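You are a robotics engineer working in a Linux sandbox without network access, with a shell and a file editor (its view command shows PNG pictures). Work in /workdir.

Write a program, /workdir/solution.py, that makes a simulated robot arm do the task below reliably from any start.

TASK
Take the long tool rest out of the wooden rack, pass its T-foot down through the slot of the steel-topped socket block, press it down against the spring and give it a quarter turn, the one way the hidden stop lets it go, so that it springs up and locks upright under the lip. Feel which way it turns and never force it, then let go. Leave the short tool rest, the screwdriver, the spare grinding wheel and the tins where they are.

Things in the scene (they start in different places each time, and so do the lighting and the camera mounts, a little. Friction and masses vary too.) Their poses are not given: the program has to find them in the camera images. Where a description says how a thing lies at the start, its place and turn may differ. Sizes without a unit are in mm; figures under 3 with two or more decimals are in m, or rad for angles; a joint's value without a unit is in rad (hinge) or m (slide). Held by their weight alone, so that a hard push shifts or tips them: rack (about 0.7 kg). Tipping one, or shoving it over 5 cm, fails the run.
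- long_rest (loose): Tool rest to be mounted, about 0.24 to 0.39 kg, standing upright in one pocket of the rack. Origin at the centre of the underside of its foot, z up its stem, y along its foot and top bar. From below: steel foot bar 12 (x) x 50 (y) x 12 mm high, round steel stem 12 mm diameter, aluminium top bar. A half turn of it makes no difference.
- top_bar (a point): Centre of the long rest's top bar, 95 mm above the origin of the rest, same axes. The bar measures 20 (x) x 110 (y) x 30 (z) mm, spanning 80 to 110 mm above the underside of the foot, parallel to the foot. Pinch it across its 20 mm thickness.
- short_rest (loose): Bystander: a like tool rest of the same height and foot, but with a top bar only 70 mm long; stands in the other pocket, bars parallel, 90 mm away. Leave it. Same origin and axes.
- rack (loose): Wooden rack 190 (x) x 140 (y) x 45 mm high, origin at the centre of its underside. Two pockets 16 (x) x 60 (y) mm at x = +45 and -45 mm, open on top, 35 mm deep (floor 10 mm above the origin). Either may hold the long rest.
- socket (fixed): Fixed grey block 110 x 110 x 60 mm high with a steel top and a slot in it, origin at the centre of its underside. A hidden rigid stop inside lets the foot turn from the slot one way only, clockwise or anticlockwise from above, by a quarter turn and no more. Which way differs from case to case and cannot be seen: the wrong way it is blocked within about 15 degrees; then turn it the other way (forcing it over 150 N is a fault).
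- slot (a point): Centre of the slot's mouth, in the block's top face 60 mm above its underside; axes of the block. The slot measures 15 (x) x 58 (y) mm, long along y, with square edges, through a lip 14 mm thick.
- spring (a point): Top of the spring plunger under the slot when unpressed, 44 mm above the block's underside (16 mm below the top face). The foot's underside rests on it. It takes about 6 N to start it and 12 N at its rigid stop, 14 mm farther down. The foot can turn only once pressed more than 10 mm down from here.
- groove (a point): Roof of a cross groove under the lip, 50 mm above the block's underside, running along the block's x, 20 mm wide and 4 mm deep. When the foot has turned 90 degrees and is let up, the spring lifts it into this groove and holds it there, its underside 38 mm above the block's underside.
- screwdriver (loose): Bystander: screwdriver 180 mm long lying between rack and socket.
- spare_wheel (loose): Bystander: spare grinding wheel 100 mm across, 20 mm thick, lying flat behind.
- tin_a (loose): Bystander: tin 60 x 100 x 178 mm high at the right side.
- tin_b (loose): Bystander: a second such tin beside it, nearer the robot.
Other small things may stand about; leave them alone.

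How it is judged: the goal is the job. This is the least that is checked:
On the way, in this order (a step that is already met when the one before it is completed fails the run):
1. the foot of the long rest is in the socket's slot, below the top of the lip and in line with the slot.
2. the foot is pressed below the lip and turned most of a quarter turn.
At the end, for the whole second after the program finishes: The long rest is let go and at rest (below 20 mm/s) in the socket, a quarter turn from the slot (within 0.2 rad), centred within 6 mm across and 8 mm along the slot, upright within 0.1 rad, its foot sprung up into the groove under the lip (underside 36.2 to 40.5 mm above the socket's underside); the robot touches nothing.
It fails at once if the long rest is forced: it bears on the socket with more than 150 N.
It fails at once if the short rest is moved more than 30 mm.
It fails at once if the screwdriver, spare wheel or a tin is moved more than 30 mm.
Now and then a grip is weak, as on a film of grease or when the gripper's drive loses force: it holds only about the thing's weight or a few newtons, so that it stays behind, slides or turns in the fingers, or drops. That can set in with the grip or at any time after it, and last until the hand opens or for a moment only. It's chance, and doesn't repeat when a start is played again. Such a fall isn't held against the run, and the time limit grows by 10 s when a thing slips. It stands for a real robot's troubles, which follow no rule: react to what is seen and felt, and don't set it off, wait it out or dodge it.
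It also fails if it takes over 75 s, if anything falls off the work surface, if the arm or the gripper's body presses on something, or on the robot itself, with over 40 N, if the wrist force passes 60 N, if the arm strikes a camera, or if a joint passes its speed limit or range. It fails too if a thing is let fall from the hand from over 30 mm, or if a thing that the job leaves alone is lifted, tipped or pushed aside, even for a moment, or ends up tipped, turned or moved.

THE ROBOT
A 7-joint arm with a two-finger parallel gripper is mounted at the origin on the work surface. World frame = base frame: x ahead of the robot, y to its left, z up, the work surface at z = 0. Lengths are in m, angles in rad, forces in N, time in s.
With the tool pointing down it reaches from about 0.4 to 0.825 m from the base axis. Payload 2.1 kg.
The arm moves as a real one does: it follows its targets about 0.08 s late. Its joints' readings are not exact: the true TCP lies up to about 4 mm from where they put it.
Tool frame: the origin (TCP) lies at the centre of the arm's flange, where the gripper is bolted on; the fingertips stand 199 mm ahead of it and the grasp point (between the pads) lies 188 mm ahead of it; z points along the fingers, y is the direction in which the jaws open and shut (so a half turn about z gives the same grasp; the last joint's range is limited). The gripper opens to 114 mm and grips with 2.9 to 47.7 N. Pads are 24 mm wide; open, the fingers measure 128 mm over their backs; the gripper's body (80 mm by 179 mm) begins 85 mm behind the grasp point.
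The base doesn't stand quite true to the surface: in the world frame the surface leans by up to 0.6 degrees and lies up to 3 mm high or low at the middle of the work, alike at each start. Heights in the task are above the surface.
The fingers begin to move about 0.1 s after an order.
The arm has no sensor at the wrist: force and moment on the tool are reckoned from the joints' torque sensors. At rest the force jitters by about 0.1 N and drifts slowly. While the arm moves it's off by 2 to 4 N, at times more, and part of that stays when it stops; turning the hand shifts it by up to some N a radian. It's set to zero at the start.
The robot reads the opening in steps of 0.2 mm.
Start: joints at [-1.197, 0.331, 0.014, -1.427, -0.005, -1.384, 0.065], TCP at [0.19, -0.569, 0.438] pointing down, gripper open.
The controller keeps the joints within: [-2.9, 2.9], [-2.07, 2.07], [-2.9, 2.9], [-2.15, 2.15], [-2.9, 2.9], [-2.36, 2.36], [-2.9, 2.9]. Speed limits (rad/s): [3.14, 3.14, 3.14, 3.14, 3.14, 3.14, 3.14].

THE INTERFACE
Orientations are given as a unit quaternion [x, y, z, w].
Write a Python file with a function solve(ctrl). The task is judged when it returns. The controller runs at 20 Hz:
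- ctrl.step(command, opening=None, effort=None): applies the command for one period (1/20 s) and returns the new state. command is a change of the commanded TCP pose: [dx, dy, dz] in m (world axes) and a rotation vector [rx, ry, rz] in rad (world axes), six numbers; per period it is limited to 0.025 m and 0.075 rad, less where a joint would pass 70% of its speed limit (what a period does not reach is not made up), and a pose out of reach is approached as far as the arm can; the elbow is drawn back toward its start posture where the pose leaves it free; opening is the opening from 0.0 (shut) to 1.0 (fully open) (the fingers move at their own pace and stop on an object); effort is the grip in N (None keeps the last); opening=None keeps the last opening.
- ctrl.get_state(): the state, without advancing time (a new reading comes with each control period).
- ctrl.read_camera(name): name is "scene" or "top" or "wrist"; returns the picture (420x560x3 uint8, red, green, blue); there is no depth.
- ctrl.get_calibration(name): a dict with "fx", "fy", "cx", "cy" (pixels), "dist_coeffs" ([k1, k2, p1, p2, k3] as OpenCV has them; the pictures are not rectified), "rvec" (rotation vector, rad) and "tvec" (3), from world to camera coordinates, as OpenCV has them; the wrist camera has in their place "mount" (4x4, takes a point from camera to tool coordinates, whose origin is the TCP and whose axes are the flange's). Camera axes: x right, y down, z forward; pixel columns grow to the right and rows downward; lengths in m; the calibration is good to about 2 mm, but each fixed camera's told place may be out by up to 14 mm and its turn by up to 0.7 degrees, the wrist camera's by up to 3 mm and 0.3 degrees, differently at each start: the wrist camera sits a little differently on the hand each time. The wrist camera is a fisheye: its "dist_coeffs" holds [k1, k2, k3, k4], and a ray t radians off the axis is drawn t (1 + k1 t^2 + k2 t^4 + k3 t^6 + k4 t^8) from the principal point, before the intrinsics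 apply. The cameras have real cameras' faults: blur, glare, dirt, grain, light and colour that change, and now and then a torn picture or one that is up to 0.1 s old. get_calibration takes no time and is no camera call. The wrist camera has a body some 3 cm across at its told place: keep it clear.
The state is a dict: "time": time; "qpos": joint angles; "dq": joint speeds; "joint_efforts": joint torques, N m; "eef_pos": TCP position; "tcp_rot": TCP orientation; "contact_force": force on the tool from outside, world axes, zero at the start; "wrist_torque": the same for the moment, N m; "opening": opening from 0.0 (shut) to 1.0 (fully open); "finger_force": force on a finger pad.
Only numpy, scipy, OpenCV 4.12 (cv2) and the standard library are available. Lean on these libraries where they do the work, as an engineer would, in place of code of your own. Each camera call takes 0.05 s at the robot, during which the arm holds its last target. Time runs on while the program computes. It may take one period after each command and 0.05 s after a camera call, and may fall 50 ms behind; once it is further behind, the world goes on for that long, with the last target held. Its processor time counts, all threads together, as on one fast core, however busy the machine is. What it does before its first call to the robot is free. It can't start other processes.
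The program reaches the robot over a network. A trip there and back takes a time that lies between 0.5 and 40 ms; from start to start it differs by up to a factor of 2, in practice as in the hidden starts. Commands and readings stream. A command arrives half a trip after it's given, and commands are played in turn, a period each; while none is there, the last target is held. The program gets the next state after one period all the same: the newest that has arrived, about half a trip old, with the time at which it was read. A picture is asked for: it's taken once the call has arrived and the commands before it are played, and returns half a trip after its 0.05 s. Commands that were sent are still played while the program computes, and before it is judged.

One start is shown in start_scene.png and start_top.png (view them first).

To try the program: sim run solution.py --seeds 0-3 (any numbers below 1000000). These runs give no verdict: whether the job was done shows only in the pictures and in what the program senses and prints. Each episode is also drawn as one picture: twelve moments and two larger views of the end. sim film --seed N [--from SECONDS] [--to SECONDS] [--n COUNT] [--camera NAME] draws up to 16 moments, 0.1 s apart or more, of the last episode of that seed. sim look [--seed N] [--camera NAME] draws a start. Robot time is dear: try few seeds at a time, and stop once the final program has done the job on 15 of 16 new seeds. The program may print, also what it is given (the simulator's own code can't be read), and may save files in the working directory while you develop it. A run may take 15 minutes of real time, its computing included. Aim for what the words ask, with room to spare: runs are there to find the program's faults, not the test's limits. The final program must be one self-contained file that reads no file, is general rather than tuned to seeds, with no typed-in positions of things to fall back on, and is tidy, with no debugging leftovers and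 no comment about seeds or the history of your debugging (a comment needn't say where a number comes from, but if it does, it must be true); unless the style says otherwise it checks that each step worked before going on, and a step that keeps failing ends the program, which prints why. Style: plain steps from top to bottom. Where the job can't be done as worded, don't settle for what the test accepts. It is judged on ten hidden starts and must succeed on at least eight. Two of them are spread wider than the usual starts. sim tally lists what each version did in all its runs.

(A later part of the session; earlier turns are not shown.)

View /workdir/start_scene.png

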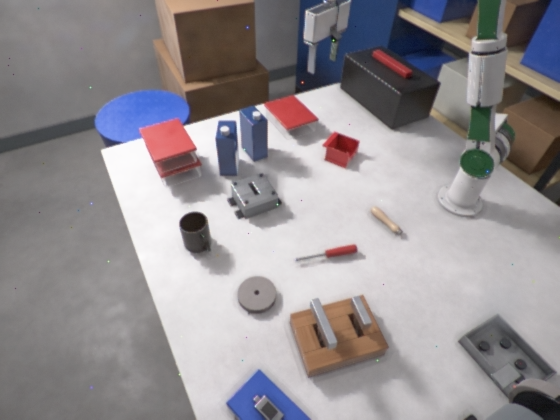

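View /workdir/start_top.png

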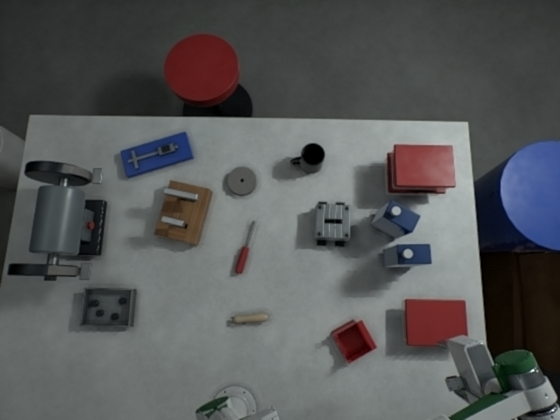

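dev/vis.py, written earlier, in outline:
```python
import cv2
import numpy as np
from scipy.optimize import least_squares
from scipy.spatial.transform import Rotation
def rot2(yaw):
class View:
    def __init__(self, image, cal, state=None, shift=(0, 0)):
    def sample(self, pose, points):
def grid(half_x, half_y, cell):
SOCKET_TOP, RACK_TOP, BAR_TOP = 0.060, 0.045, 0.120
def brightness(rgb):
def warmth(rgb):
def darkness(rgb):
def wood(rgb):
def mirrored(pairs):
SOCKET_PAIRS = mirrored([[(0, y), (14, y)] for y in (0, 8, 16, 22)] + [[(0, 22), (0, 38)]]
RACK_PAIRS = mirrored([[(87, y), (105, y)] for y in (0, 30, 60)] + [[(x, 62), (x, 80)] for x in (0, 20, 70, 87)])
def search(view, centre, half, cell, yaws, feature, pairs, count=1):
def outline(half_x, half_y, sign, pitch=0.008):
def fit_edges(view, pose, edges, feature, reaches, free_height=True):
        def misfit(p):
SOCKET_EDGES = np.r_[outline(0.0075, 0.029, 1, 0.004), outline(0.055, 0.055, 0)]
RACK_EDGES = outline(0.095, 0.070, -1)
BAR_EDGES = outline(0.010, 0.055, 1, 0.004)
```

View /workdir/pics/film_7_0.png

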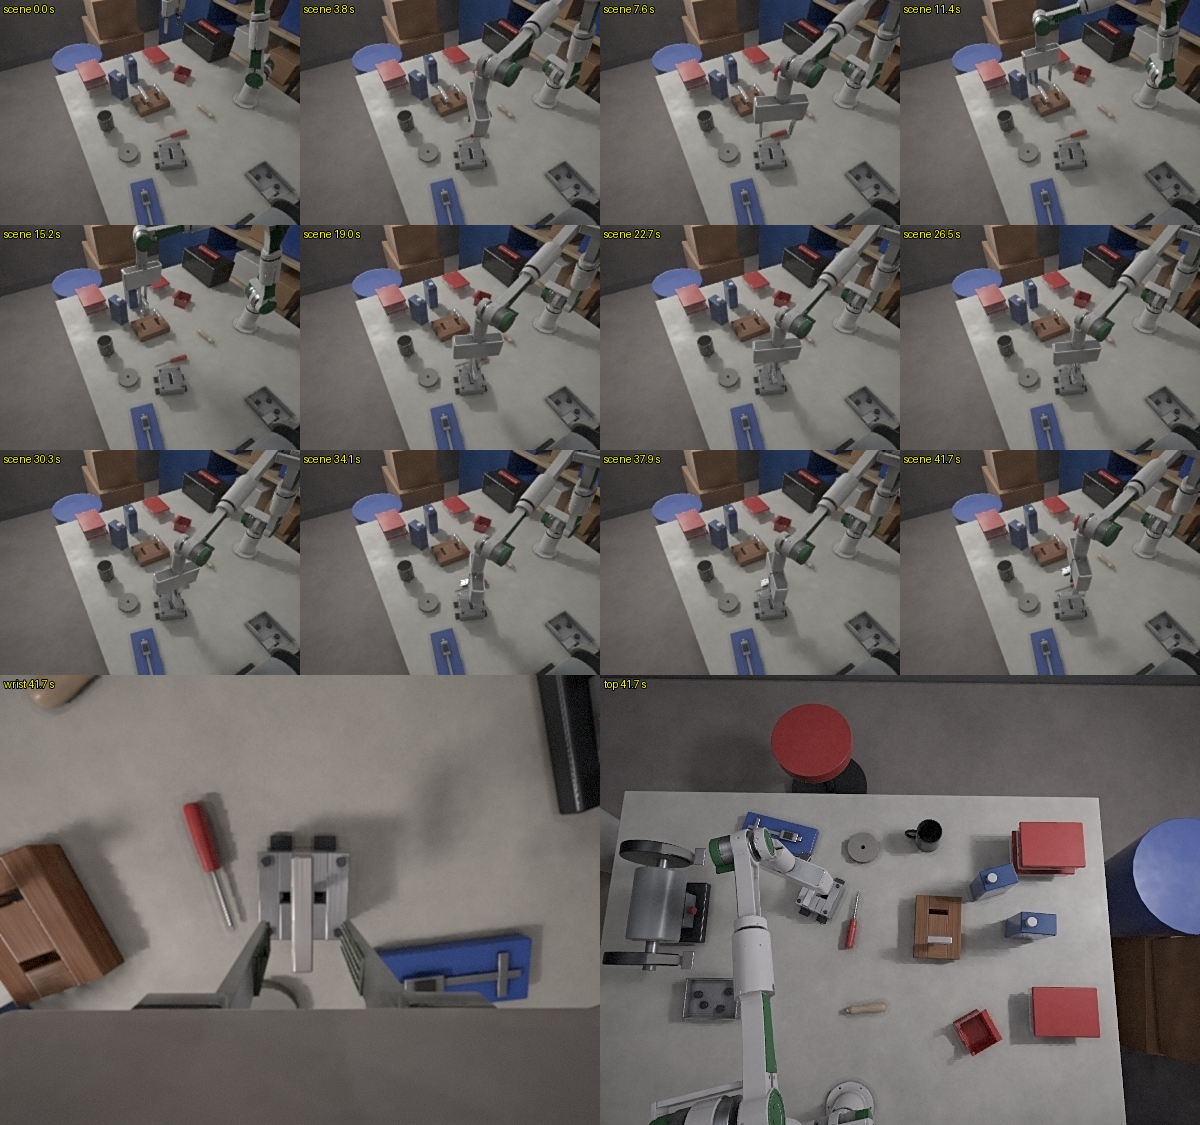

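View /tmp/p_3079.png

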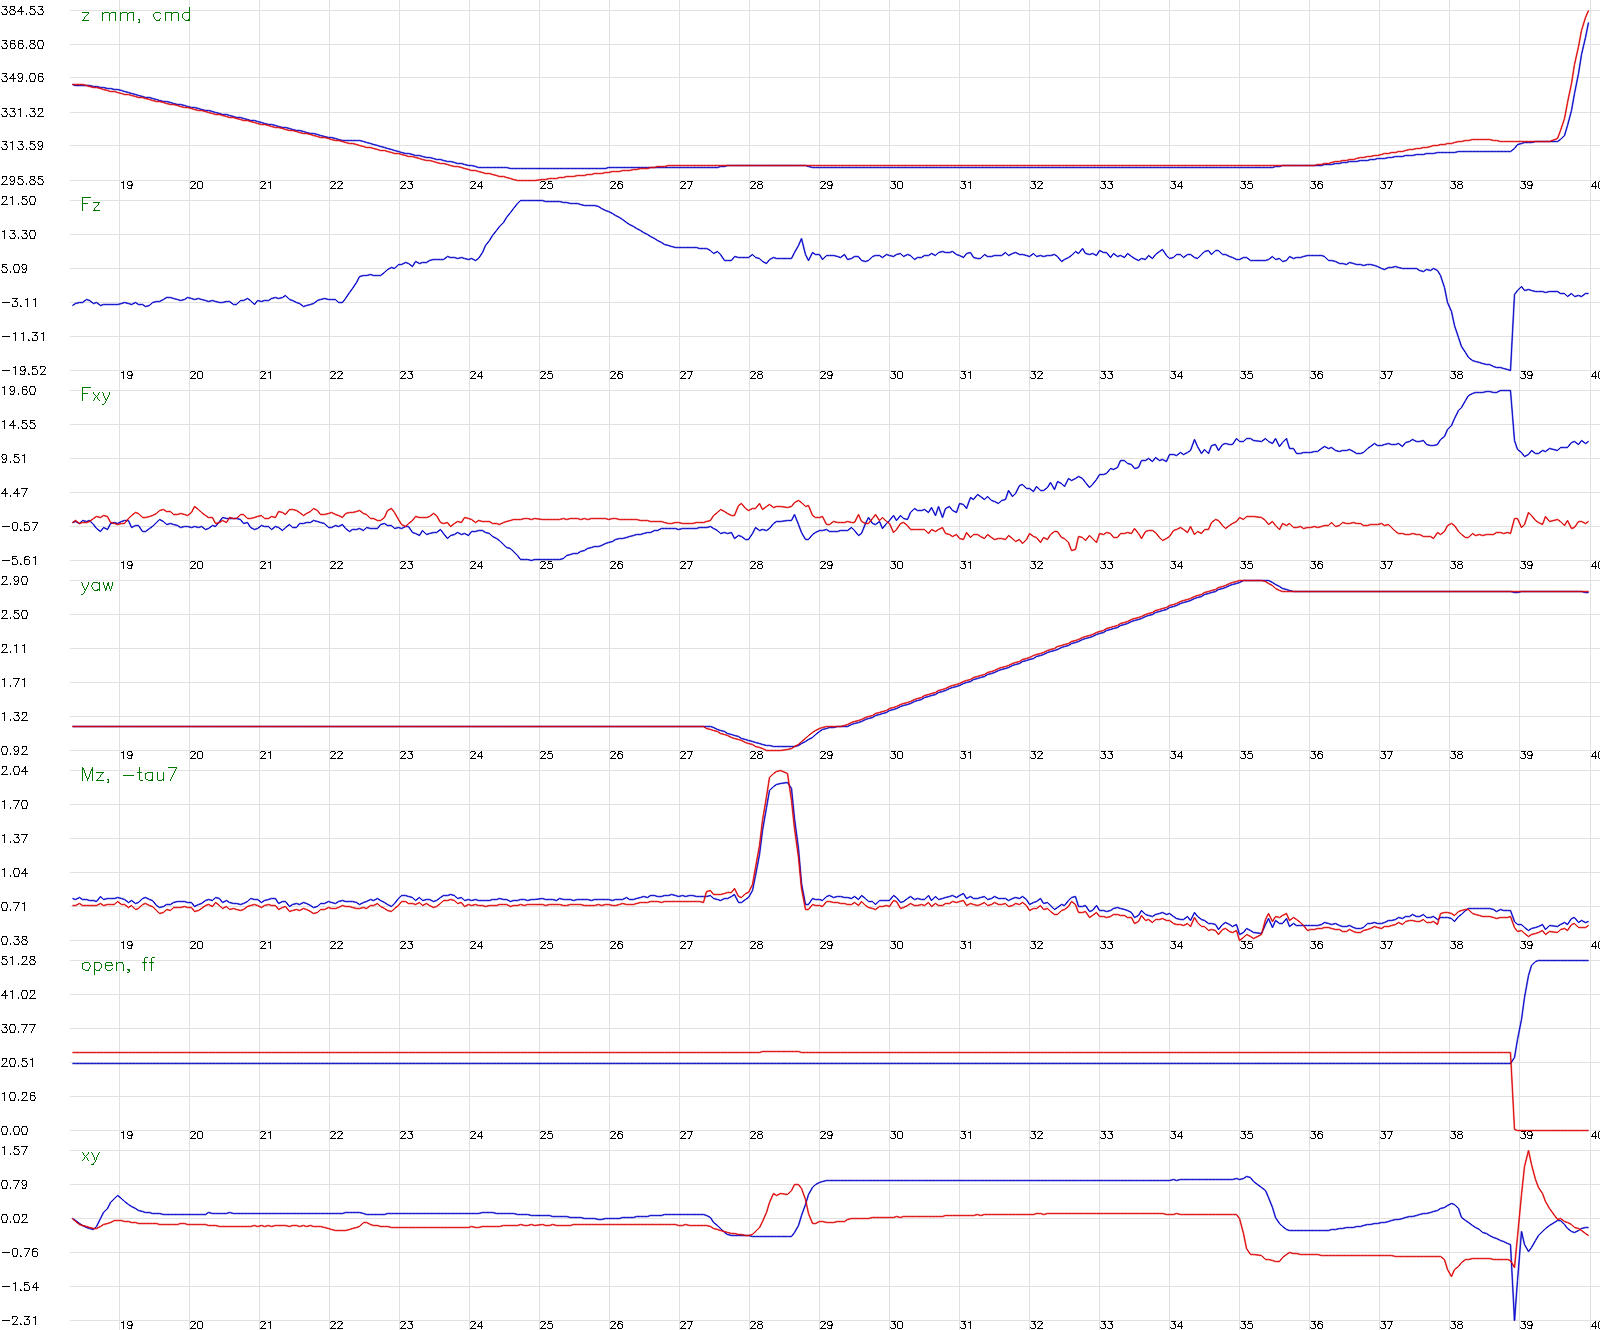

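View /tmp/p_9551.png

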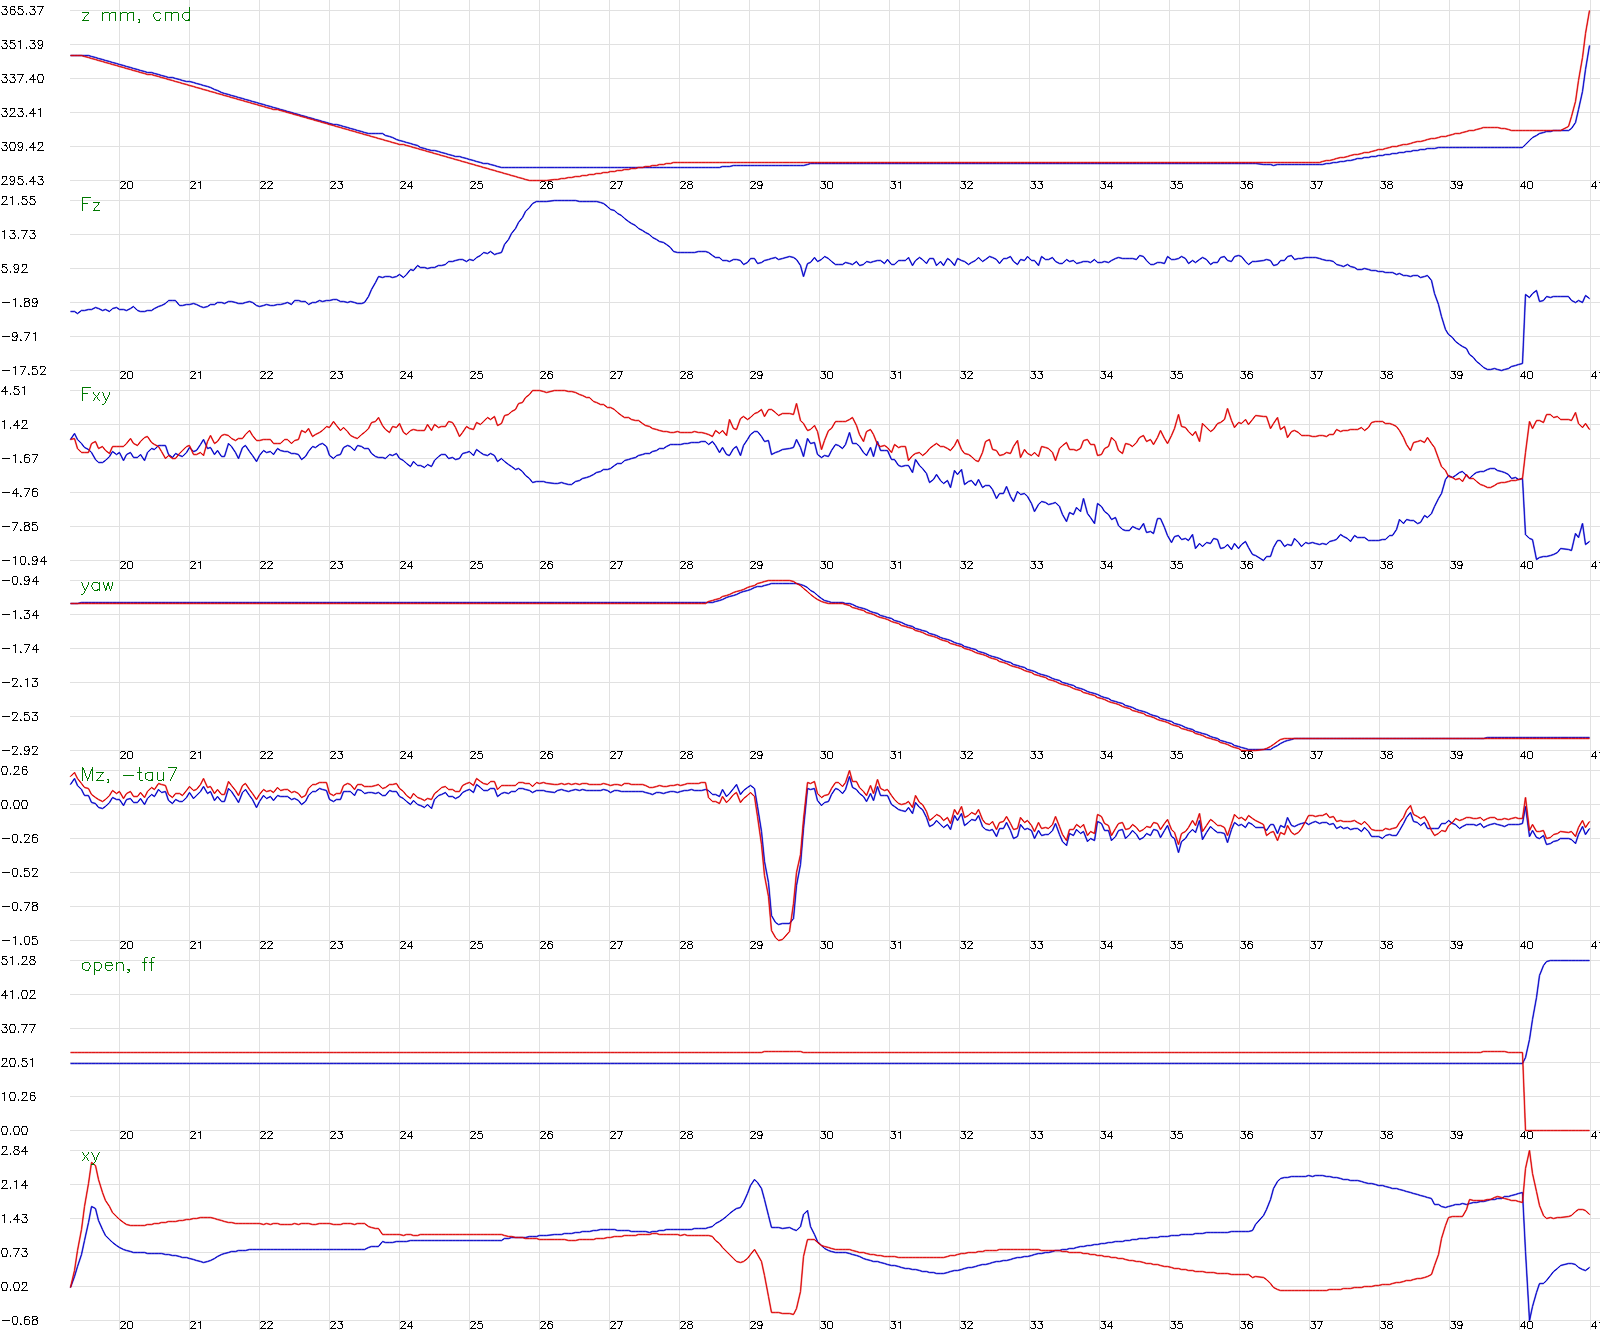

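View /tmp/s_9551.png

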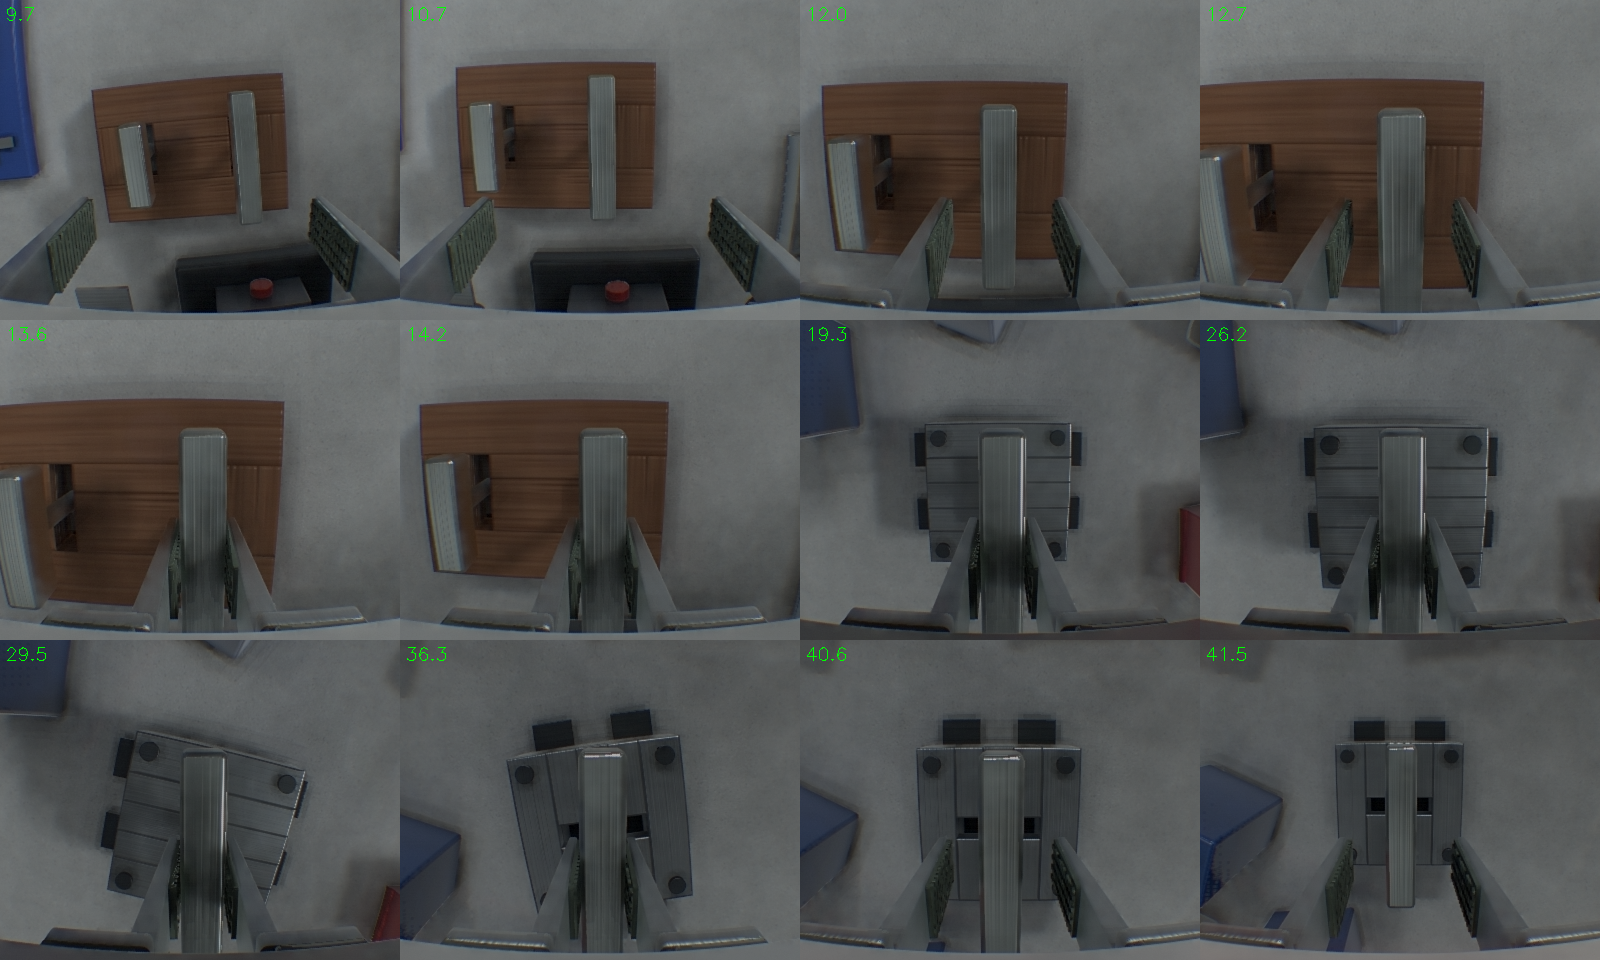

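```bash
cd /workdir; cat > dev/t3.py <<'E'
from vis import *
import pickle
np.set_printoptions(precision=2,suppress=True)
for tag,sh in (('3079',(2.87,-2.05)),('9551',(1.18,.31))):
    d=pickle.load(open(f'data/r_{tag}.pkl','rb'))
    for n,im,st in d['shots'][7:]:
        v=View(im,d['cals']['wrist'],st,np.array(sh)/1000); H=Rotation.from_quat(st['tcp_rot'])
        p=np.r_[st['eef_pos']+H.apply([0,0,.167]),H.as_euler('xyz')[2]-np.pi/2]
        E=BAR_EDGES[BAR_EDGES[:,1]>.012]
        b,ok=fit_edges(v,p,E,warmth,(.004,.003,.002))
        E=E.copy();E[:,4]=0
        c,ok2=fit_edges(v,p,E,brightness,(.004,.003,.002))
        print(round(st['time'],1),H.inv().apply(b[:3]-st['eef_pos'])*1000,round(b[3]-p[3],3),ok.mean().round(2),'|',H.inv().apply(c[:3]-st['eef_pos'])*1000,round(c[3]-p[3],3),ok2.mean().round(2))
    L=d['log']; P=np.array([s['eef_pos'] for s in L]); t=np.array([s['time'] for s in L])
    print(P[(t>20)&(t<27),2].min()*1000,[round(p*1000,1) for p in P[(t>37)&(t<40),2][::3]])
E
python3 dev/t3.py
```

```text
13.0 [  2.44   0.73 167.48] -0.003 1.0 | [ -2.6    2.42 178.55] 0.049 1.0
13.9 [  1.67   0.56 168.48] 0.009 0.96 | [  0.36  -0.51 184.96] -0.001 1.0
14.6 [  1.43   1.41 172.42] 0.019 1.0 | [ -0.64   0.82 200.93] -0.001 0.89
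18.3 [ -5.64   0.91 197.65] 0.002 0.96 | [ -3.8   -0.14 180.76] 0.007 0.78
25.0 [ -5.51   0.92 197.27] -0.001 1.0 | [ -3.97  -0.36 182.72] -0.005 0.74
28.5 [ -5.27   0.83 194.02] 0.01 0.89 | [ -4.93   0.51 191.29] 0.003 0.81
35.3 [ -3.88  -0.65 182.95] -0.0 1.0 | [ -3.65  -0.82 181.59] -0.005 1.0
39.5 [ -0.26   0.7  156.29] 0.032 0.85 | [ -3.16  -2.98 189.47] -0.002 0.89
40.4 [  4.37   1.53 153.21] 0.002 0.81 | [  3.89   0.99 160.3 ] -0.002 0.96
302.06124121803634 [np.float64(307.1), np.float64(307.7), np.float64(308.2), np.float64(308.8), np.float64(309.4), np.float64(309.9), np.float64(310.3), np.float64(310.4), np.float64(310.5), np.float64(310.5), np.float64(310.5), np.float64(310.6), np.float64(310.6), np.float64(314.2), np.float64(315.4), np.float64(315.8), np.float64(316.0), np.float64(319.3), np.float64(341.2), np.float64(370.4)]
12.7 [  3.38  -1.26 167.57] -0.007 1.0 | [  2.79  -0.03 181.16] 0.003 1.0
13.6 [  3.16  -0.5  171.6 ] -0.016 1.0 | [  2.73   0.9  180.88] 0.007 0.96
14.2 [  2.64   0.76 179.34] 0.009 1.0 | [  2.59   0.84 181.31] 0.006 0.96
19.3 [ -2.88   0.12 197.07] 0.006 0.96 | [ -2.46  -0.02 195.93] 0.001 0.96
26.2 [  1.32  -0.   197.54] 0.004 1.0 | [ -2.38  -0.09 196.28] 0.002 0.93
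29.5 [ -2.65   0.12 197.07] -0.009 1.0 | [ -0.99  -0.7  208.19] -0.019 0.81
36.3 [ -3.3   -0.18 218.71] -0.001 1.0 | [ -0.88   1.08 185.76] -0.002 0.81
40.6 [ -5.73  -1.38 229.1 ] -0.006 1.0 | [ -2.58   0.32 192.4 ] 0.0 0.89
41.5 [  4.98   3.16 189.57] -0.001 1.0 | [  1.73   3.5  177.96] -0.0 1.0
300.45110250299103 [np.float64(301.7), np.float64(301.8), np.float64(302.5), np.float64(303.2), np.float64(303.9), np.float64(304.5), np.float64(305.2), np.float64(305.8), np.float64(306.5), np.float64(307.1), np.float64(307.8), np.float64(308.4), np.float64(308.6), np.float64(308.8), np.float64(308.8), np.float64(308.8), np.float64(308.9), np.float64(308.9), np.float64(308.9), np.float64(308.9)]
```

```bash
cd /workdir; cat > solution.py <<'E'
"""Take the long tool rest from the rack and lock it in the bayonet socket.

A pose is an array x, y, z, yaw.  Every thing's yaw is chosen so that its y axis is the
tool's x axis when the hand works on it, that is, +y points to the wrist camera's side.
"""
import cv2
import numpy as np
from scipy.ndimage import gaussian_filter1d
from scipy.optimize import least_squares
from scipy.spatial.transform import Rotation

cv2.setNumThreads(1)

QUARTER = np.pi / 2
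SOCKET_TOP, RACK_TOP = 0.060, 0.045     # above the work surface
BAR_ABOVE_RACK = 0.075                  # top of a racked rest's bar over the rack's top
POCKET_X = 0.045
STOP_DEPTH = 0.030                      # the spring's rigid stop, below the socket's top
TCP_TO_BAR = 0.167                      # to the top of the held bar
TCP_TO_FOOT = TCP_TO_BAR + 0.110
TRAVEL_Z = 0.42                         # TCP height: fingers clear the tins, foot the short rest
FULL_OPENING, BAR_WIDTH, GRIP_FORCE = 0.114, 0.020, 47.0
WRIST_LIMIT = 2.78                      # of the last joint, with room for overshoot
HARD_FORCE = 20.0                       # well over the spring's 12 N
BLOCKED_TORQUE = 0.4


class Failure(Exception):
    """A step kept failing; the message says why."""


def rot2(yaw):
    return np.array([[np.cos(yaw), -np.sin(yaw)], [np.sin(yaw), np.cos(yaw)]])


def nearest_half_turn(yaw, near):
    """The yaw of a symmetric thing, expressed as near to `near` as possible."""
    return yaw - np.pi * np.round((yaw - near) / np.pi)


def shifted(pose, x=0.0, y=0.0, z=0.0):
    """The pose moved along its own axes."""
    return pose + np.r_[rot2(pose[3]) @ [x, y], z, 0.0]


# ---------------------------------------------------------------- vision

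class View:
    """A picture and the place it was taken from."""

    def __init__(self, image, calibration, axes, eye):
        self.image, self.calibration = image.astype(np.float32), calibration
        self.axes, self.eye = axes, eye

    def sample(self, pose, points):
        """Colours at points (rows x columns x 2) of the pose's own xy plane."""
        flat = points.reshape(-1, 2) @ rot2(pose[3]).T + pose[:2]
        rays = (np.c_[flat, np.full(len(flat), pose[2])] - self.eye) @ self.axes
        cal = self.calibration
        matrix = np.array([[cal["fx"], 0, cal["cx"]], [0, cal["fy"], cal["cy"]], [0, 0, 1]])
        project = cv2.fisheye.projectPoints if "mount" in cal else cv2.projectPoints
        pixels = project(rays[None], np.zeros(3), np.zeros(3), matrix,
                         np.asarray(cal["dist_coeffs"], float))[0]
        return cv2.remap(self.image, pixels.reshape(points.shape).astype(np.float32), None,
                         cv2.INTER_LINEAR, borderMode=cv2.BORDER_REPLICATE)


def clean_picture(ctrl, camera):
    """Median of three pictures, against grain and tears."""
    return np.median([ctrl.read_camera(camera) for _ in range(3)], axis=0)


def top_view(ctrl):
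    cal = ctrl.get_calibration("top")
    axes = Rotation.from_rotvec(np.ravel(cal["rvec"])).as_matrix().T
    return View(clean_picture(ctrl, "top"), cal, axes, -axes @ np.ravel(cal["tvec"]))


def grid(half_x, half_y, cell):
    nx, ny = round(half_x / cell), round(half_y / cell)
    return np.stack(np.meshgrid(np.arange(-nx, nx + 1), np.arange(-ny, ny + 1)), -1) * cell


def darkness(rgb):
    return -np.log(rgb.mean(-1) + 15)


def warmth(rgb):
    """High on wood, low on metal and on the table."""
    return 0.6 * np.log(rgb[..., 0] + 15) - np.log(rgb[..., 2] + 15)


def wood(rgb):
    """Orange-brown colour, measured against the table's; plain red does not count."""
    logs = np.log(cv2.GaussianBlur(rgb, (0, 0), 1) + 10)
    logs -= np.median(logs[::4, ::4], axis=(0, 1))
    red, yellow = logs[..., 0] - logs[..., 1], logs[..., 1] - logs[..., 2]
    return np.clip(np.minimum(red, 2 * yellow), 0, 0.25) * (red < 3 * yellow + 0.1)


def mirrored(pairs_mm):
    """Point pairs of one quadrant, repeated in all four."""
    copies = [np.array(pairs_mm) * [a, b] for a in (-1, 1) for b in (-1, 1)]
    return np.unique(np.concatenate(copies), axis=0) / 1000


def outline(half_x, half_y, sign, pitch):
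    """Edge spots round a rectangle: x, y, outward normal, sign of the change (0: either)."""
    def spread(half):
        return np.linspace(0.004 - half, half - 0.004, round(2 * half / pitch))
    return np.array([(s * half_x, y, s, 0, sign) for s in (-1, 1) for y in spread(half_y)]
                    + [(x, s * half_y, 0, s, sign) for s in (-1, 1) for x in spread(half_x)])


# The first point of a pair is darker (slot, bolt heads) or more wooden than the second.
SOCKET_PAIRS = mirrored([[(0, y), (14, y)] for y in (0, 8, 16, 22)] + [[(0, 22), (0, 38)]]
                        + [[(44, 44), p] for p in ((32, 44), (44, 34), (34, 35), (20, 44))])
RACK_PAIRS = mirrored([[(87, y), (105, y)] for y in (0, 30, 60)]
                      + [[(x, 62), (x, 80)] for x in (0, 20, 70, 87)])
SOCKET_EDGES = np.r_[outline(0.0075, 0.029, -1, 0.004), outline(0.055, 0.055, 0, 0.008)]
RACK_EDGES = outline(0.095, 0.070, -1, 0.008)
# Only the camera's end of the bar has wood behind it.
BAR_EDGES = np.array([edge for edge in outline(0.010, 0.055, 1, 0.004) if edge[1] > -0.02])


def search(view, centre, half, cell, yaws, feature, pairs):
    """The pose within `half` of `centre` that best shows the pairs' contrasts; score up to 1."""
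    n = int(np.linalg.norm(pairs, axis=-1).max() / cell) + 2
    points = grid(half[0] + n * cell, half[1] + n * cell, cell)
    picture = cv2.GaussianBlur(feature(view.sample(centre, points)), (0, 0), 0.002 / cell)
    rows, cols = np.subtract(picture.shape, 2 * n)
    scores = np.zeros((len(yaws), rows, cols), np.float32)
    for score, yaw in zip(scores, yaws):
        for (a, b), (c, d) in np.rint(pairs @ rot2(yaw).T / cell).astype(int) + n:
            contrast = picture[b:b + rows, a:a + cols] - picture[d:d + rows, c:c + cols]
            score += contrast / (abs(contrast) + 0.06)
    k, i, j = np.unravel_index(scores.argmax(), scores.shape)
    pose = shifted(centre, *points[i + n, j + n]) + [0, 0, 0, yaws[k]]
    return pose, scores[k, i, j] / len(pairs)


def fit_edges(view, pose, edges, feature, reaches, free_height=True):
    """Refine a pose on the picture's edges; also give the share of the spots that agree."""
    spots, normals, signs = edges[:, :2], edges[:, 2:4], edges[:, 4:]
    along = np.linspace(-0.0025, 0.0025, 5)
    for reach in reaches:
        across = np.arange(-reach, reach, 0.0002)
        points = (spots[:, None, None] + normals[:, None, None] * across[:, None]
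                  + normals[:, None, None, ::-1] * along[:, None, None])
        colours = view.sample(pose, points.reshape(-1, len(across), 2))
        profiles = feature(colours.reshape(len(edges), len(along), len(across), 3).mean(1))
        slope = gaussian_filter1d(profiles, 3, axis=1, order=1, mode="nearest")
        slope = np.where(signs == 0, abs(slope), slope * signs)
        seen = spots + normals * across[slope.argmax(1), None]
        rays = np.c_[seen @ rot2(pose[3]).T + pose[:2], np.full(len(seen), pose[2])] - view.eye

        def misfit(new):
            hits = view.eye[:2] + rays[:, :2] * (new[2] - view.eye[2]) / rays[:, 2:]
            gaps = (((hits - new[:2]) @ rot2(new[3]) - spots) * normals).sum(1)
            return np.r_[gaps, (new[2] - pose[2]) * (0.02 if free_height else 10)]

        fit = least_squares(misfit, pose, loss="cauchy", f_scale=reach / 5,
                            x_scale=[1, 1, 5, 20], gtol=None)
        pose = fit.x
    return pose, np.mean(abs(fit.fun[:-1]) < 0.001)


# ---------------------------------------------------------------- the arm

class Arm:
    """The arm with its tool pointing down; `target` is the commanded pose."""

    def __init__(self, ctrl):
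        self.ctrl, self.state = ctrl, ctrl.get_state()
        self.target = np.r_[self.state["eef_pos"], self.axes.as_euler("xyz")[2] - QUARTER]
        self.camera_shift = np.zeros(3)     # true less told place, in tool axes
        self.force_zero = 0.0

    @property
    def axes(self):
        return Rotation.from_quat(self.state["tcp_rot"])

    @property
    def height(self):
        return self.state["eef_pos"][2]

    @property
    def gap(self):
        return self.state["opening"] * FULL_OPENING

    @property
    def push(self):
        """Upward force on the rest from whatever it stands on."""
        return self.state["contact_force"][2] - self.force_zero

    @property
    def holding(self):
        return abs(self.gap - BAR_WIDTH) < 0.0015

    def step(self, change=(0, 0, 0, 0), **gripper):
        self.target = self.target + change
        self.state = self.ctrl.step(np.r_[change[:3], 0, 0, change[3]], **gripper)

    def wait(self, periods):
        for _ in range(periods):
            self.step()

    def move(self, pose, z=None, until=lambda: False):
        """Move smoothly to a pose, or to height z over it; False if `until` cut it short."""
        change = np.r_[pose[:2], pose[2] if z is None else z, pose[3]] - self.target
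        periods = int(QUARTER * max(np.linalg.norm(change[:3]) / 0.021, abs(change[3]) / 0.065))
        for share in np.diff(-np.cos(np.linspace(0, np.pi, periods + 6)) / 2):
            self.step(change * share)
            if until():
                return False
        return True

    def trim(self):
        """At rest in free space: take out the offset between target and measured pose."""
        upright = Rotation.from_euler("xyz", [np.pi, 0, self.target[3] + QUARTER])
        turn = (upright * self.axes.inv()).as_rotvec()
        self.state = self.ctrl.step(np.r_[self.target[:3] - self.state["eef_pos"], turn])

    def tare(self):
        readings = []
        for _ in range(5):
            self.step()
            readings.append(self.state["contact_force"][2])
        self.force_zero = np.mean(readings)

    def open(self, gap):
        self.step(opening=gap / FULL_OPENING, effort=GRIP_FORCE)
        for _ in range(30):
            self.step()
            if abs(self.gap - gap) < 0.002:
                return
        raise Failure("the gripper does not open")

    def close(self):
        """Shut the fingers; True if they stopped on the bar."""
        self.step(opening=0.0, effort=GRIP_FORCE)
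        for _ in range(20):
            self.step()
            if self.state["finger_force"] > 0.8 * GRIP_FORCE:
                break
        self.wait(2)
        return self.holding

    def look(self):
        """Let the arm come to rest and take a wrist view."""
        self.wait(8)
        image = clean_picture(self.ctrl, "wrist")
        self.state = self.ctrl.get_state()
        cal = self.ctrl.get_calibration("wrist")
        mount = np.asarray(cal["mount"])
        eye = self.state["eef_pos"] + self.axes.apply(mount[:3, 3] + self.camera_shift)
        return View(image, cal, self.axes.as_matrix() @ mount[:3, :3], eye)


# ---------------------------------------------------------------- finding things

NEAR, NEAR_YAWS = (0.04, 0.04), np.radians(np.arange(-16, 17, 2))


def survey(ctrl):
    """Rough poses of rack and socket, from the top camera, anywhere within reach."""
    yaws, half = np.radians(np.arange(-90, 90, 6)), (0.26, 0.50)
    for _ in range(3):
        view = top_view(ctrl)
        rack, rack_score = search(view, np.array([0.58, 0, RACK_TOP, 0]), half, 0.004, yaws,
                                  wood, RACK_PAIRS)
        socket, socket_score = search(view, np.array([0.58, 0, SOCKET_TOP, 0]), half, 0.0025,
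                                      yaws, darkness, SOCKET_PAIRS)
        if rack_score > 0.3 and socket_score > 0.7:
            return rack, socket
    raise Failure("the top camera does not show both the rack and the socket")


def see_socket(arm, guess):
    for _ in range(3):
        view = arm.look()
        pose, score = search(view, guess, NEAR, 0.0015, NEAR_YAWS, darkness, SOCKET_PAIRS)
        pose, agreed = fit_edges(view, pose, SOCKET_EDGES, darkness, (0.004, 0.0025, 0.002))
        if score > 0.7 and agreed > 0.6:
            return pose
    raise Failure("the wrist camera does not show the socket")


def measure_socket(arm, rough):
    """See the socket with the hand at two yaws, a quarter turn apart.

    The socket stays put, so the difference is the wrist camera's mounting error.
    """
    easy_yaw = np.arctan2(rough[1], rough[0]) - QUARTER + 0.12      # last joint at mid range
    rough = np.r_[rough[:3], nearest_half_turn(rough[3], easy_yaw)]
    arm.move(rough - [0, 0, 0, np.copysign(QUARTER, rough[3] - easy_yaw)], TRAVEL_Z)
    first, first_axes = see_socket(arm, rough), arm.axes.as_matrix()
    arm.trim()
    arm.move(first, TRAVEL_Z)
    second, second_axes = see_socket(arm, first), arm.axes.as_matrix()
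    shift = np.linalg.solve((first_axes - second_axes)[:2, :2], (second - first)[:2])
    if np.linalg.norm(shift) > 0.010:
        raise Failure("the two views of the socket disagree")
    arm.camera_shift = np.r_[shift, 0]
    return np.r_[second[:2] + second_axes[:2, :2] @ shift, (first[2:] + second[2:]) / 2]


def find_long_bar(arm, rough):
    """Pose of the top of the long rest's bar, in the rack."""
    for _ in range(3):
        arm.move(shifted(rough, y=-0.02), TRAVEL_Z)
        view = arm.look()
        rack, score = search(view, rough, NEAR, 0.003, NEAR_YAWS, wood, RACK_PAIRS)
        rack, agreed = fit_edges(view, rack, RACK_EDGES, warmth, (0.008, 0.004, 0.003))
        if score < 0.3 or agreed < 0.5:
            continue
        # Only the long bar hides the wood 45 mm from its middle.
        bars = [shifted(rack, x, z=BAR_ABOVE_RACK) for x in (-POCKET_X, POCKET_X)]
        ends = [warmth(view.sample(shifted(bar, y=0.045), grid(0.004, 0.004, 0.001))).mean()
                for bar in bars]
        if np.ptp(ends) < 0.12:
            continue
        bar = bars[np.argmin(ends)]
        arm.move(shifted(bar, y=-0.02), TRAVEL_Z - 0.02)
        bar, agreed = fit_edges(arm.look(), bar, BAR_EDGES, warmth, (0.008, 0.004, 0.003),
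                                free_height=False)
        if agreed > 0.6:
            return bar
    raise Failure("the long rest is not to be seen in the rack")


# ---------------------------------------------------------------- handling the rest

def pick(arm, bar):
    """Pinch the bar and lift the rest out; False if it is not in the hand then."""
    arm.open(0.05)
    arm.move(bar, bar[2] + TCP_TO_BAR + 0.045)
    arm.move(bar, bar[2] + TCP_TO_BAR)
    arm.wait(4)
    if arm.close() and arm.move(bar, TRAVEL_Z, until=lambda: not arm.holding):
        return True
    arm.open(0.05)
    arm.move(bar, TRAVEL_Z)
    return False


def press(arm, socket):
    """Go down until something rigid is felt.

    Gives the TCP's height there and how far the way before it was sprung, or None if
    nothing was felt by well past the spring's stop: the bar slides in the fingers.
    """
    lowest = socket[2] + TCP_TO_FOOT - STOP_DEPTH - 0.016
    free = arm.height
    while arm.push < HARD_FORCE:
        if arm.target[2] < lowest or not arm.holding:
            return None
        if arm.push < 3.5:
            free = arm.height
        arm.step([0, 0, -0.001, 0])
    return arm.height, free - arm.height


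def let_up(arm):
    """Rise until the spring no longer loads the hand, so the rest cannot jump when let go."""
    arm.move(arm.target, arm.height)
    highest = arm.target[2] + 0.016
    while arm.push > 2.0 and arm.target[2] < highest:
        arm.step([0, 0, 0.0008, 0])
    arm.move(arm.target, arm.height)


def regrip(arm, socket, wrist_turn=0.0):
    """Take a fresh grip of the rest in the socket, if need be with the hand turned."""
    grip_z = socket[2] - 0.020 + TCP_TO_FOOT
    let_up(arm)
    arm.open(0.045 if wrist_turn else 0.028)
    if wrist_turn:
        arm.move(arm.target, grip_z + 0.055)
        arm.move(arm.target + [0, 0, 0, wrist_turn])
    arm.move(arm.target, grip_z)
    arm.wait(3)
    return arm.close()


def insert(arm, socket):
    """Pass the foot through the slot and press it to the stop; False if the rest is lost."""
    top_z = socket[2] + TCP_TO_FOOT
    if not (arm.move(socket, TRAVEL_Z, until=lambda: not arm.holding)
            and arm.move(socket, top_z + 0.025, until=lambda: not arm.holding)):
        return False
    arm.wait(2)
    arm.tare()
    offsets = [(0, 0), (2, 0), (-2, 0), (0, 5), (0, -5), (3.5, 0), (-3.5, 0), (0, 10), (0, -10)]
    for x, y in offsets:
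        arm.move(shifted(socket, x / 1000, y / 1000), arm.target[2])
        for _ in range(3):
            contact = press(arm, socket)
            print("press", arm.state["time"], contact and (contact[0] - top_z, contact[1]))  # DEV
            if contact:
                break
            if not regrip(arm, socket):
                return False
        else:
            raise Failure("the rest keeps sliding in the fingers when pressed")
        height, sprung = contact
        if sprung > 0.009 or height < top_z - STOP_DEPTH + 0.002 and arm.target[2] < top_z - 0.02:
            return True
        arm.move(arm.target, height + 0.006)
    raise Failure("the foot does not find the slot")


def turn(arm, goal):
    """Turn gently to a yaw.  Says 'there', or why not: 'blocked', 'wrist' or 'slipped'."""
    way, start = np.sign(goal - arm.target[3]), arm.target[3]
    usual = arm.state["wrist_torque"][2]
    while way * (goal - arm.target[3]) > 1e-6:
        resistance = way * (usual - arm.state["wrist_torque"][2])
        if resistance > BLOCKED_TORQUE or not arm.holding:
            result = "blocked" if arm.holding else "slipped"
            arm.move(arm.target - [0, 0, 0, way * 0.07])
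            return result
        if -way * arm.state["qpos"][6] > WRIST_LIMIT:
            return "wrist"
        usual -= 0.05 * way * resistance        # the reading drifts as the hand turns
        speed = 0.012 if abs(arm.target[3] - start) < 0.6 else 0.022
        arm.step([0, 0, 0, way * min(speed, abs(goal - arm.target[3]))])
    return "there"


def rises_into_groove(arm, stop_z):
    """Let the foot up and tug: the groove's roof is 8 mm above the stop, the lip only 4."""
    while arm.push > -6.0 and arm.target[2] < stop_z + 0.018:
        arm.step([0, 0, 0.0006, 0])
    print("rise", arm.state["time"], arm.height - stop_z, arm.push)  # DEV
    return arm.push <= -6.0 and 0.006 < arm.height - stop_z < 0.011


def lock(arm, socket):
    """Turn the pressed foot whichever way it will go, until it springs into the groove."""
    in_line = socket[3]                             # hand's yaw with the foot along the slot
    way = np.copysign(1, arm.state["qpos"][6])      # first the way with more room at the wrist
    for _ in range(12):
        contact = press(arm, socket)
        goal = in_line + way * QUARTER
        print("lock", arm.state["time"], contact, arm.target[3] - in_line)  # DEV
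        if contact is None:
            result = "slipped"
        elif abs(goal - arm.target[3]) > 0.03:
            arm.move(arm.target, contact[0] + 0.0005)
            result = turn(arm, goal)
        elif rises_into_groove(arm, contact[0]):
            return
        else:
            result = "slipped"

        print(result, arm.state["time"], arm.target[3] - in_line)  # DEV
        turned = way * (arm.target[3] - in_line)
        if result == "there":
            continue
        if result == "blocked" and 0.08 < turned < 0.45:
            way = -way
            continue
        wrist_turn = -way * np.pi if result == "wrist" else 0.0
        in_line += wrist_turn
        if not regrip(arm, socket, wrist_turn):
            raise Failure("the rest cannot be gripped again in the socket")
    raise Failure("the foot does not turn and lock")


def release(arm):
    arm.move(arm.target, arm.height)
    arm.open(0.05)
    arm.move(arm.target, TRAVEL_Z)
    arm.wait(5)


def solve(ctrl):
    try:
        arm = Arm(ctrl)
        rack, socket = survey(ctrl)
        print(rack, socket)  # DEV
        socket = measure_socket(arm, socket)
        print("socket", arm.state["time"], socket, arm.camera_shift * 1000)  # DEV
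        rack[3] = nearest_half_turn(rack[3], socket[3])
        for _ in range(4):
            bar = find_long_bar(arm, rack)
            print("bar", arm.state["time"], bar)  # DEV
            if pick(arm, bar) and insert(arm, socket):
                break
            print("The rest slipped from the fingers; looking for it again.")
            arm.open(0.05)
            arm.move(arm.target, TRAVEL_Z)
        else:
            raise Failure("the rest keeps slipping from the fingers")
        lock(arm, socket)
        release(arm)
        print("The long rest is locked in the socket.")
    except Failure as failure:
        print(f"Stopped: {failure}.")
E
cat > dev/go.sh <<'E'
cd /workdir; (echo 'import numpy as np; np.set_printoptions(precision=4,suppress=True,legacy="1.25")'; cat solution.py $2 dev/rec.py) > dev/run.py; sim run dev/run.py --seeds $1
E
bash dev/go.sh 2-7
```

```text
seed 2: ran (27.92 s, 0.21 s of it while the program computed)
  peaks (forces smoothed over 0.04 s; joint_speed as a share of its limit): {'wrist_N': 22.41, 'joint_speed': 0.38}
  printed:
    tag 7674
    [ 0.664 -0.164  0.045  0.   ] [ 0.49    0.1125  0.06   -0.3142]
    socket 6.6583 [ 0.4786  0.1095  0.0569 -0.3242] [ 4.2011 -1.4285  0.    ]
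    bar 9.8083 [ 0.6117 -0.1588  0.1146 -0.0123]
    press 18.2083 (-0.031248293286752993, 0.01476635331577586)
    lock 18.2083 (0.30266230039354636, 0.0) 0.0
    there 23.2083 -1.5707963267948966
    lock 23.5083 (0.30265125293338413, 0.0014312734443283626) -1.5707963267948966
    rise 25.0583 0.00806047926161868 -7.881240177626568
    The long rest is locked in the socket.
seed 3: ran (26.35 s, 0.2 s of it while the program computed)
  peaks (forces smoothed over 0.04 s; joint_speed as a share of its limit): {'wrist_N': 19.49, 'joint_speed': 0.52}
  printed:
    tag 6882
    [ 0.504   0.092   0.045  -0.6283] [ 0.5575 -0.165   0.06    0.1047]
    socket 5.9583 [ 0.5552 -0.1515  0.0537 -3.0703] [-1.5138  0.5193  0.    ]
    bar 8.6917 [ 0.5435  0.0782  0.1177 -3.7964]
    press 16.4917 (-0.02254697683423945, 0.015058774175850886)
    lock 16.4917 (0.30815346254737386, 0.0) 0.0
    there 21.4917 1.5707963267948966
    lock 21.8417 (0.3080471891903023, 0.0007664054047830104) 1.5707963267948966
    rise 23.5417 0.008127034667594568 -6.950914443796199
    The long rest is locked in the socket.
seed 4: ran (29.87 s, 0.21 s of it while the program computed)
  peaks (forces smoothed over 0.04 s; joint_speed as a share of its limit): {'wrist_N': 22.65, 'joint_speed': 0.37}
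  printed:
    tag 6071
    [ 0.5    -0.104   0.045  -0.1047] [ 0.5775  0.31    0.06   -0.3142]
    socket 7.475 [ 0.581   0.3113  0.0528 -0.3295] [ 0.8564 -0.9192  0.    ]
    bar 10.9667 [ 0.5514 -0.1153  0.1127 -0.0915]
    press 19.8667 (-0.02862977899734892, 0.015105986831020657)
    lock 19.8667 (0.3011475158632754, 0.0) 0.0
    there 24.8667 -1.5707963267948966
    lock 25.2167 (0.3011828369928593, 0.0015031495467453526) -1.5707963267948966
    rise 27.0167 0.008257085488698857 -6.3435861877720985
    The long rest is locked in the socket.
seed 5: ran (28.16 s, 0.22 s of it while the program computed)
  peaks (forces smoothed over 0.04 s; joint_speed as a share of its limit): {'wrist_N': 19.93, 'joint_speed': 0.37}
  printed:
    tag 0738
    [ 0.548   0.324   0.045  -0.1047] [ 0.4325 -0.1625  0.06   -0.2094]
    socket 5.6417 [ 0.432  -0.1618  0.0539 -3.3143] [-1.416  -2.1349  0.    ]
    bar 9.45 [ 0.4947  0.3442  0.1154 -3.2647]
    press 18.55 (-0.02894269270813976, 0.014508125179329978)
    lock 18.55 (0.3020029372615495, 0.0) -4.440892098500626e-16
    there 23.55 1.5707963267948966
    lock 23.8 (0.30193960948078236, 0.00043436928003470765) 1.5707963267948966
    rise 25.3 0.008275221525589682 -7.068666312352335
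    The long rest is locked in the socket.
seed 6: ran (35.48 s, 0.17 s of it while the program computed)
  peaks (forces smoothed over 0.04 s; joint_speed as a share of its limit): {'wrist_N': 23.96, 'joint_speed': 0.37}
  printed:
    tag 8595
    [ 0.492 -0.26   0.045  0.   ] [ 0.4325  0.1275  0.06   -0.1047]
    socket 6.6833 [ 0.4355  0.1308  0.0592 -0.0964] [ 1.3414 -1.3315  0.    ]
    bar 9.975 [ 0.4495 -0.2582  0.1179 -0.004 ]
    press 18.725 (-0.03014737852307192, 0.014221217783949691)
    lock 18.725 (0.306010970512828, 0.0) 1.3877787807814457e-17
    blocked 23.325 -1.2120000000000006
    lock 26.625 None -1.2120000000000006
    slipped 26.625 -1.2120000000000006
    lock 28.925 (0.31196540579609366, 0.004248400310059686) -1.2120000000000006
    there 30.675 -1.5707963267948966
    lock 31.075 (0.31198123365264674, 0.0031382796246393063) -1.5707963267948966
    rise 32.675 0.008275780449747305 -7.395490196164869
    The long rest is locked in the socket.
seed 7: ran (37.22 s, 0.16 s of it while the program computed)
  peaks (forces smoothed over 0.04 s; joint_speed as a share of its limit): {'wrist_N': 22.97, 'joint_speed': 0.4}
  printed:
    tag 1687
    [0.5    0.152  0.045  0.3142] [ 0.4875 -0.06    0.06   -0.2094]
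    socket 6.0667 [ 0.4874 -0.0559  0.0561 -0.2143] [ 1.8837 -0.4416  0.    ]
    bar 8.5583 [0.5448 0.173  0.1164 0.3715]
    press 16.8083 (-0.031556612468680745, 0.015065687412517237)
    lock 16.8083 (0.3015137605950292, 0.0) 0.0
    blocked 18.3083 -0.15800000000000014
    lock 18.5583 (0.30152667549880097, 9.308644739436378e-05) -0.15800000000000014
    wrist 23.6083 1.454000000000001
    lock 31.5583 (0.3039023671115947, 0.008241782163059708) 1.4540000000000008
    there 32.3083 1.5707963267948966
    lock 32.7083 (0.3039075226452296, 0.0021194415361843744) 1.5707963267948966
    rise 34.3583 0.008302151836731664 -8.391503872023883
    The long rest is locked in the socket.
seed 2 drawn, picture: /workdir/pics/film_13_2.png
seed 3 drawn, picture: /workdir/pics/film_13_3.png
seed 4 drawn, picture: /workdir/pics/film_13_4.png
seed 5 drawn, picture: /workdir/pics/film_13_5.png
seed 6 drawn, picture: /workdir/pics/film_13_6.png
seed 7 drawn, picture: /workdir/pics/film_13_7.png
6 run
```

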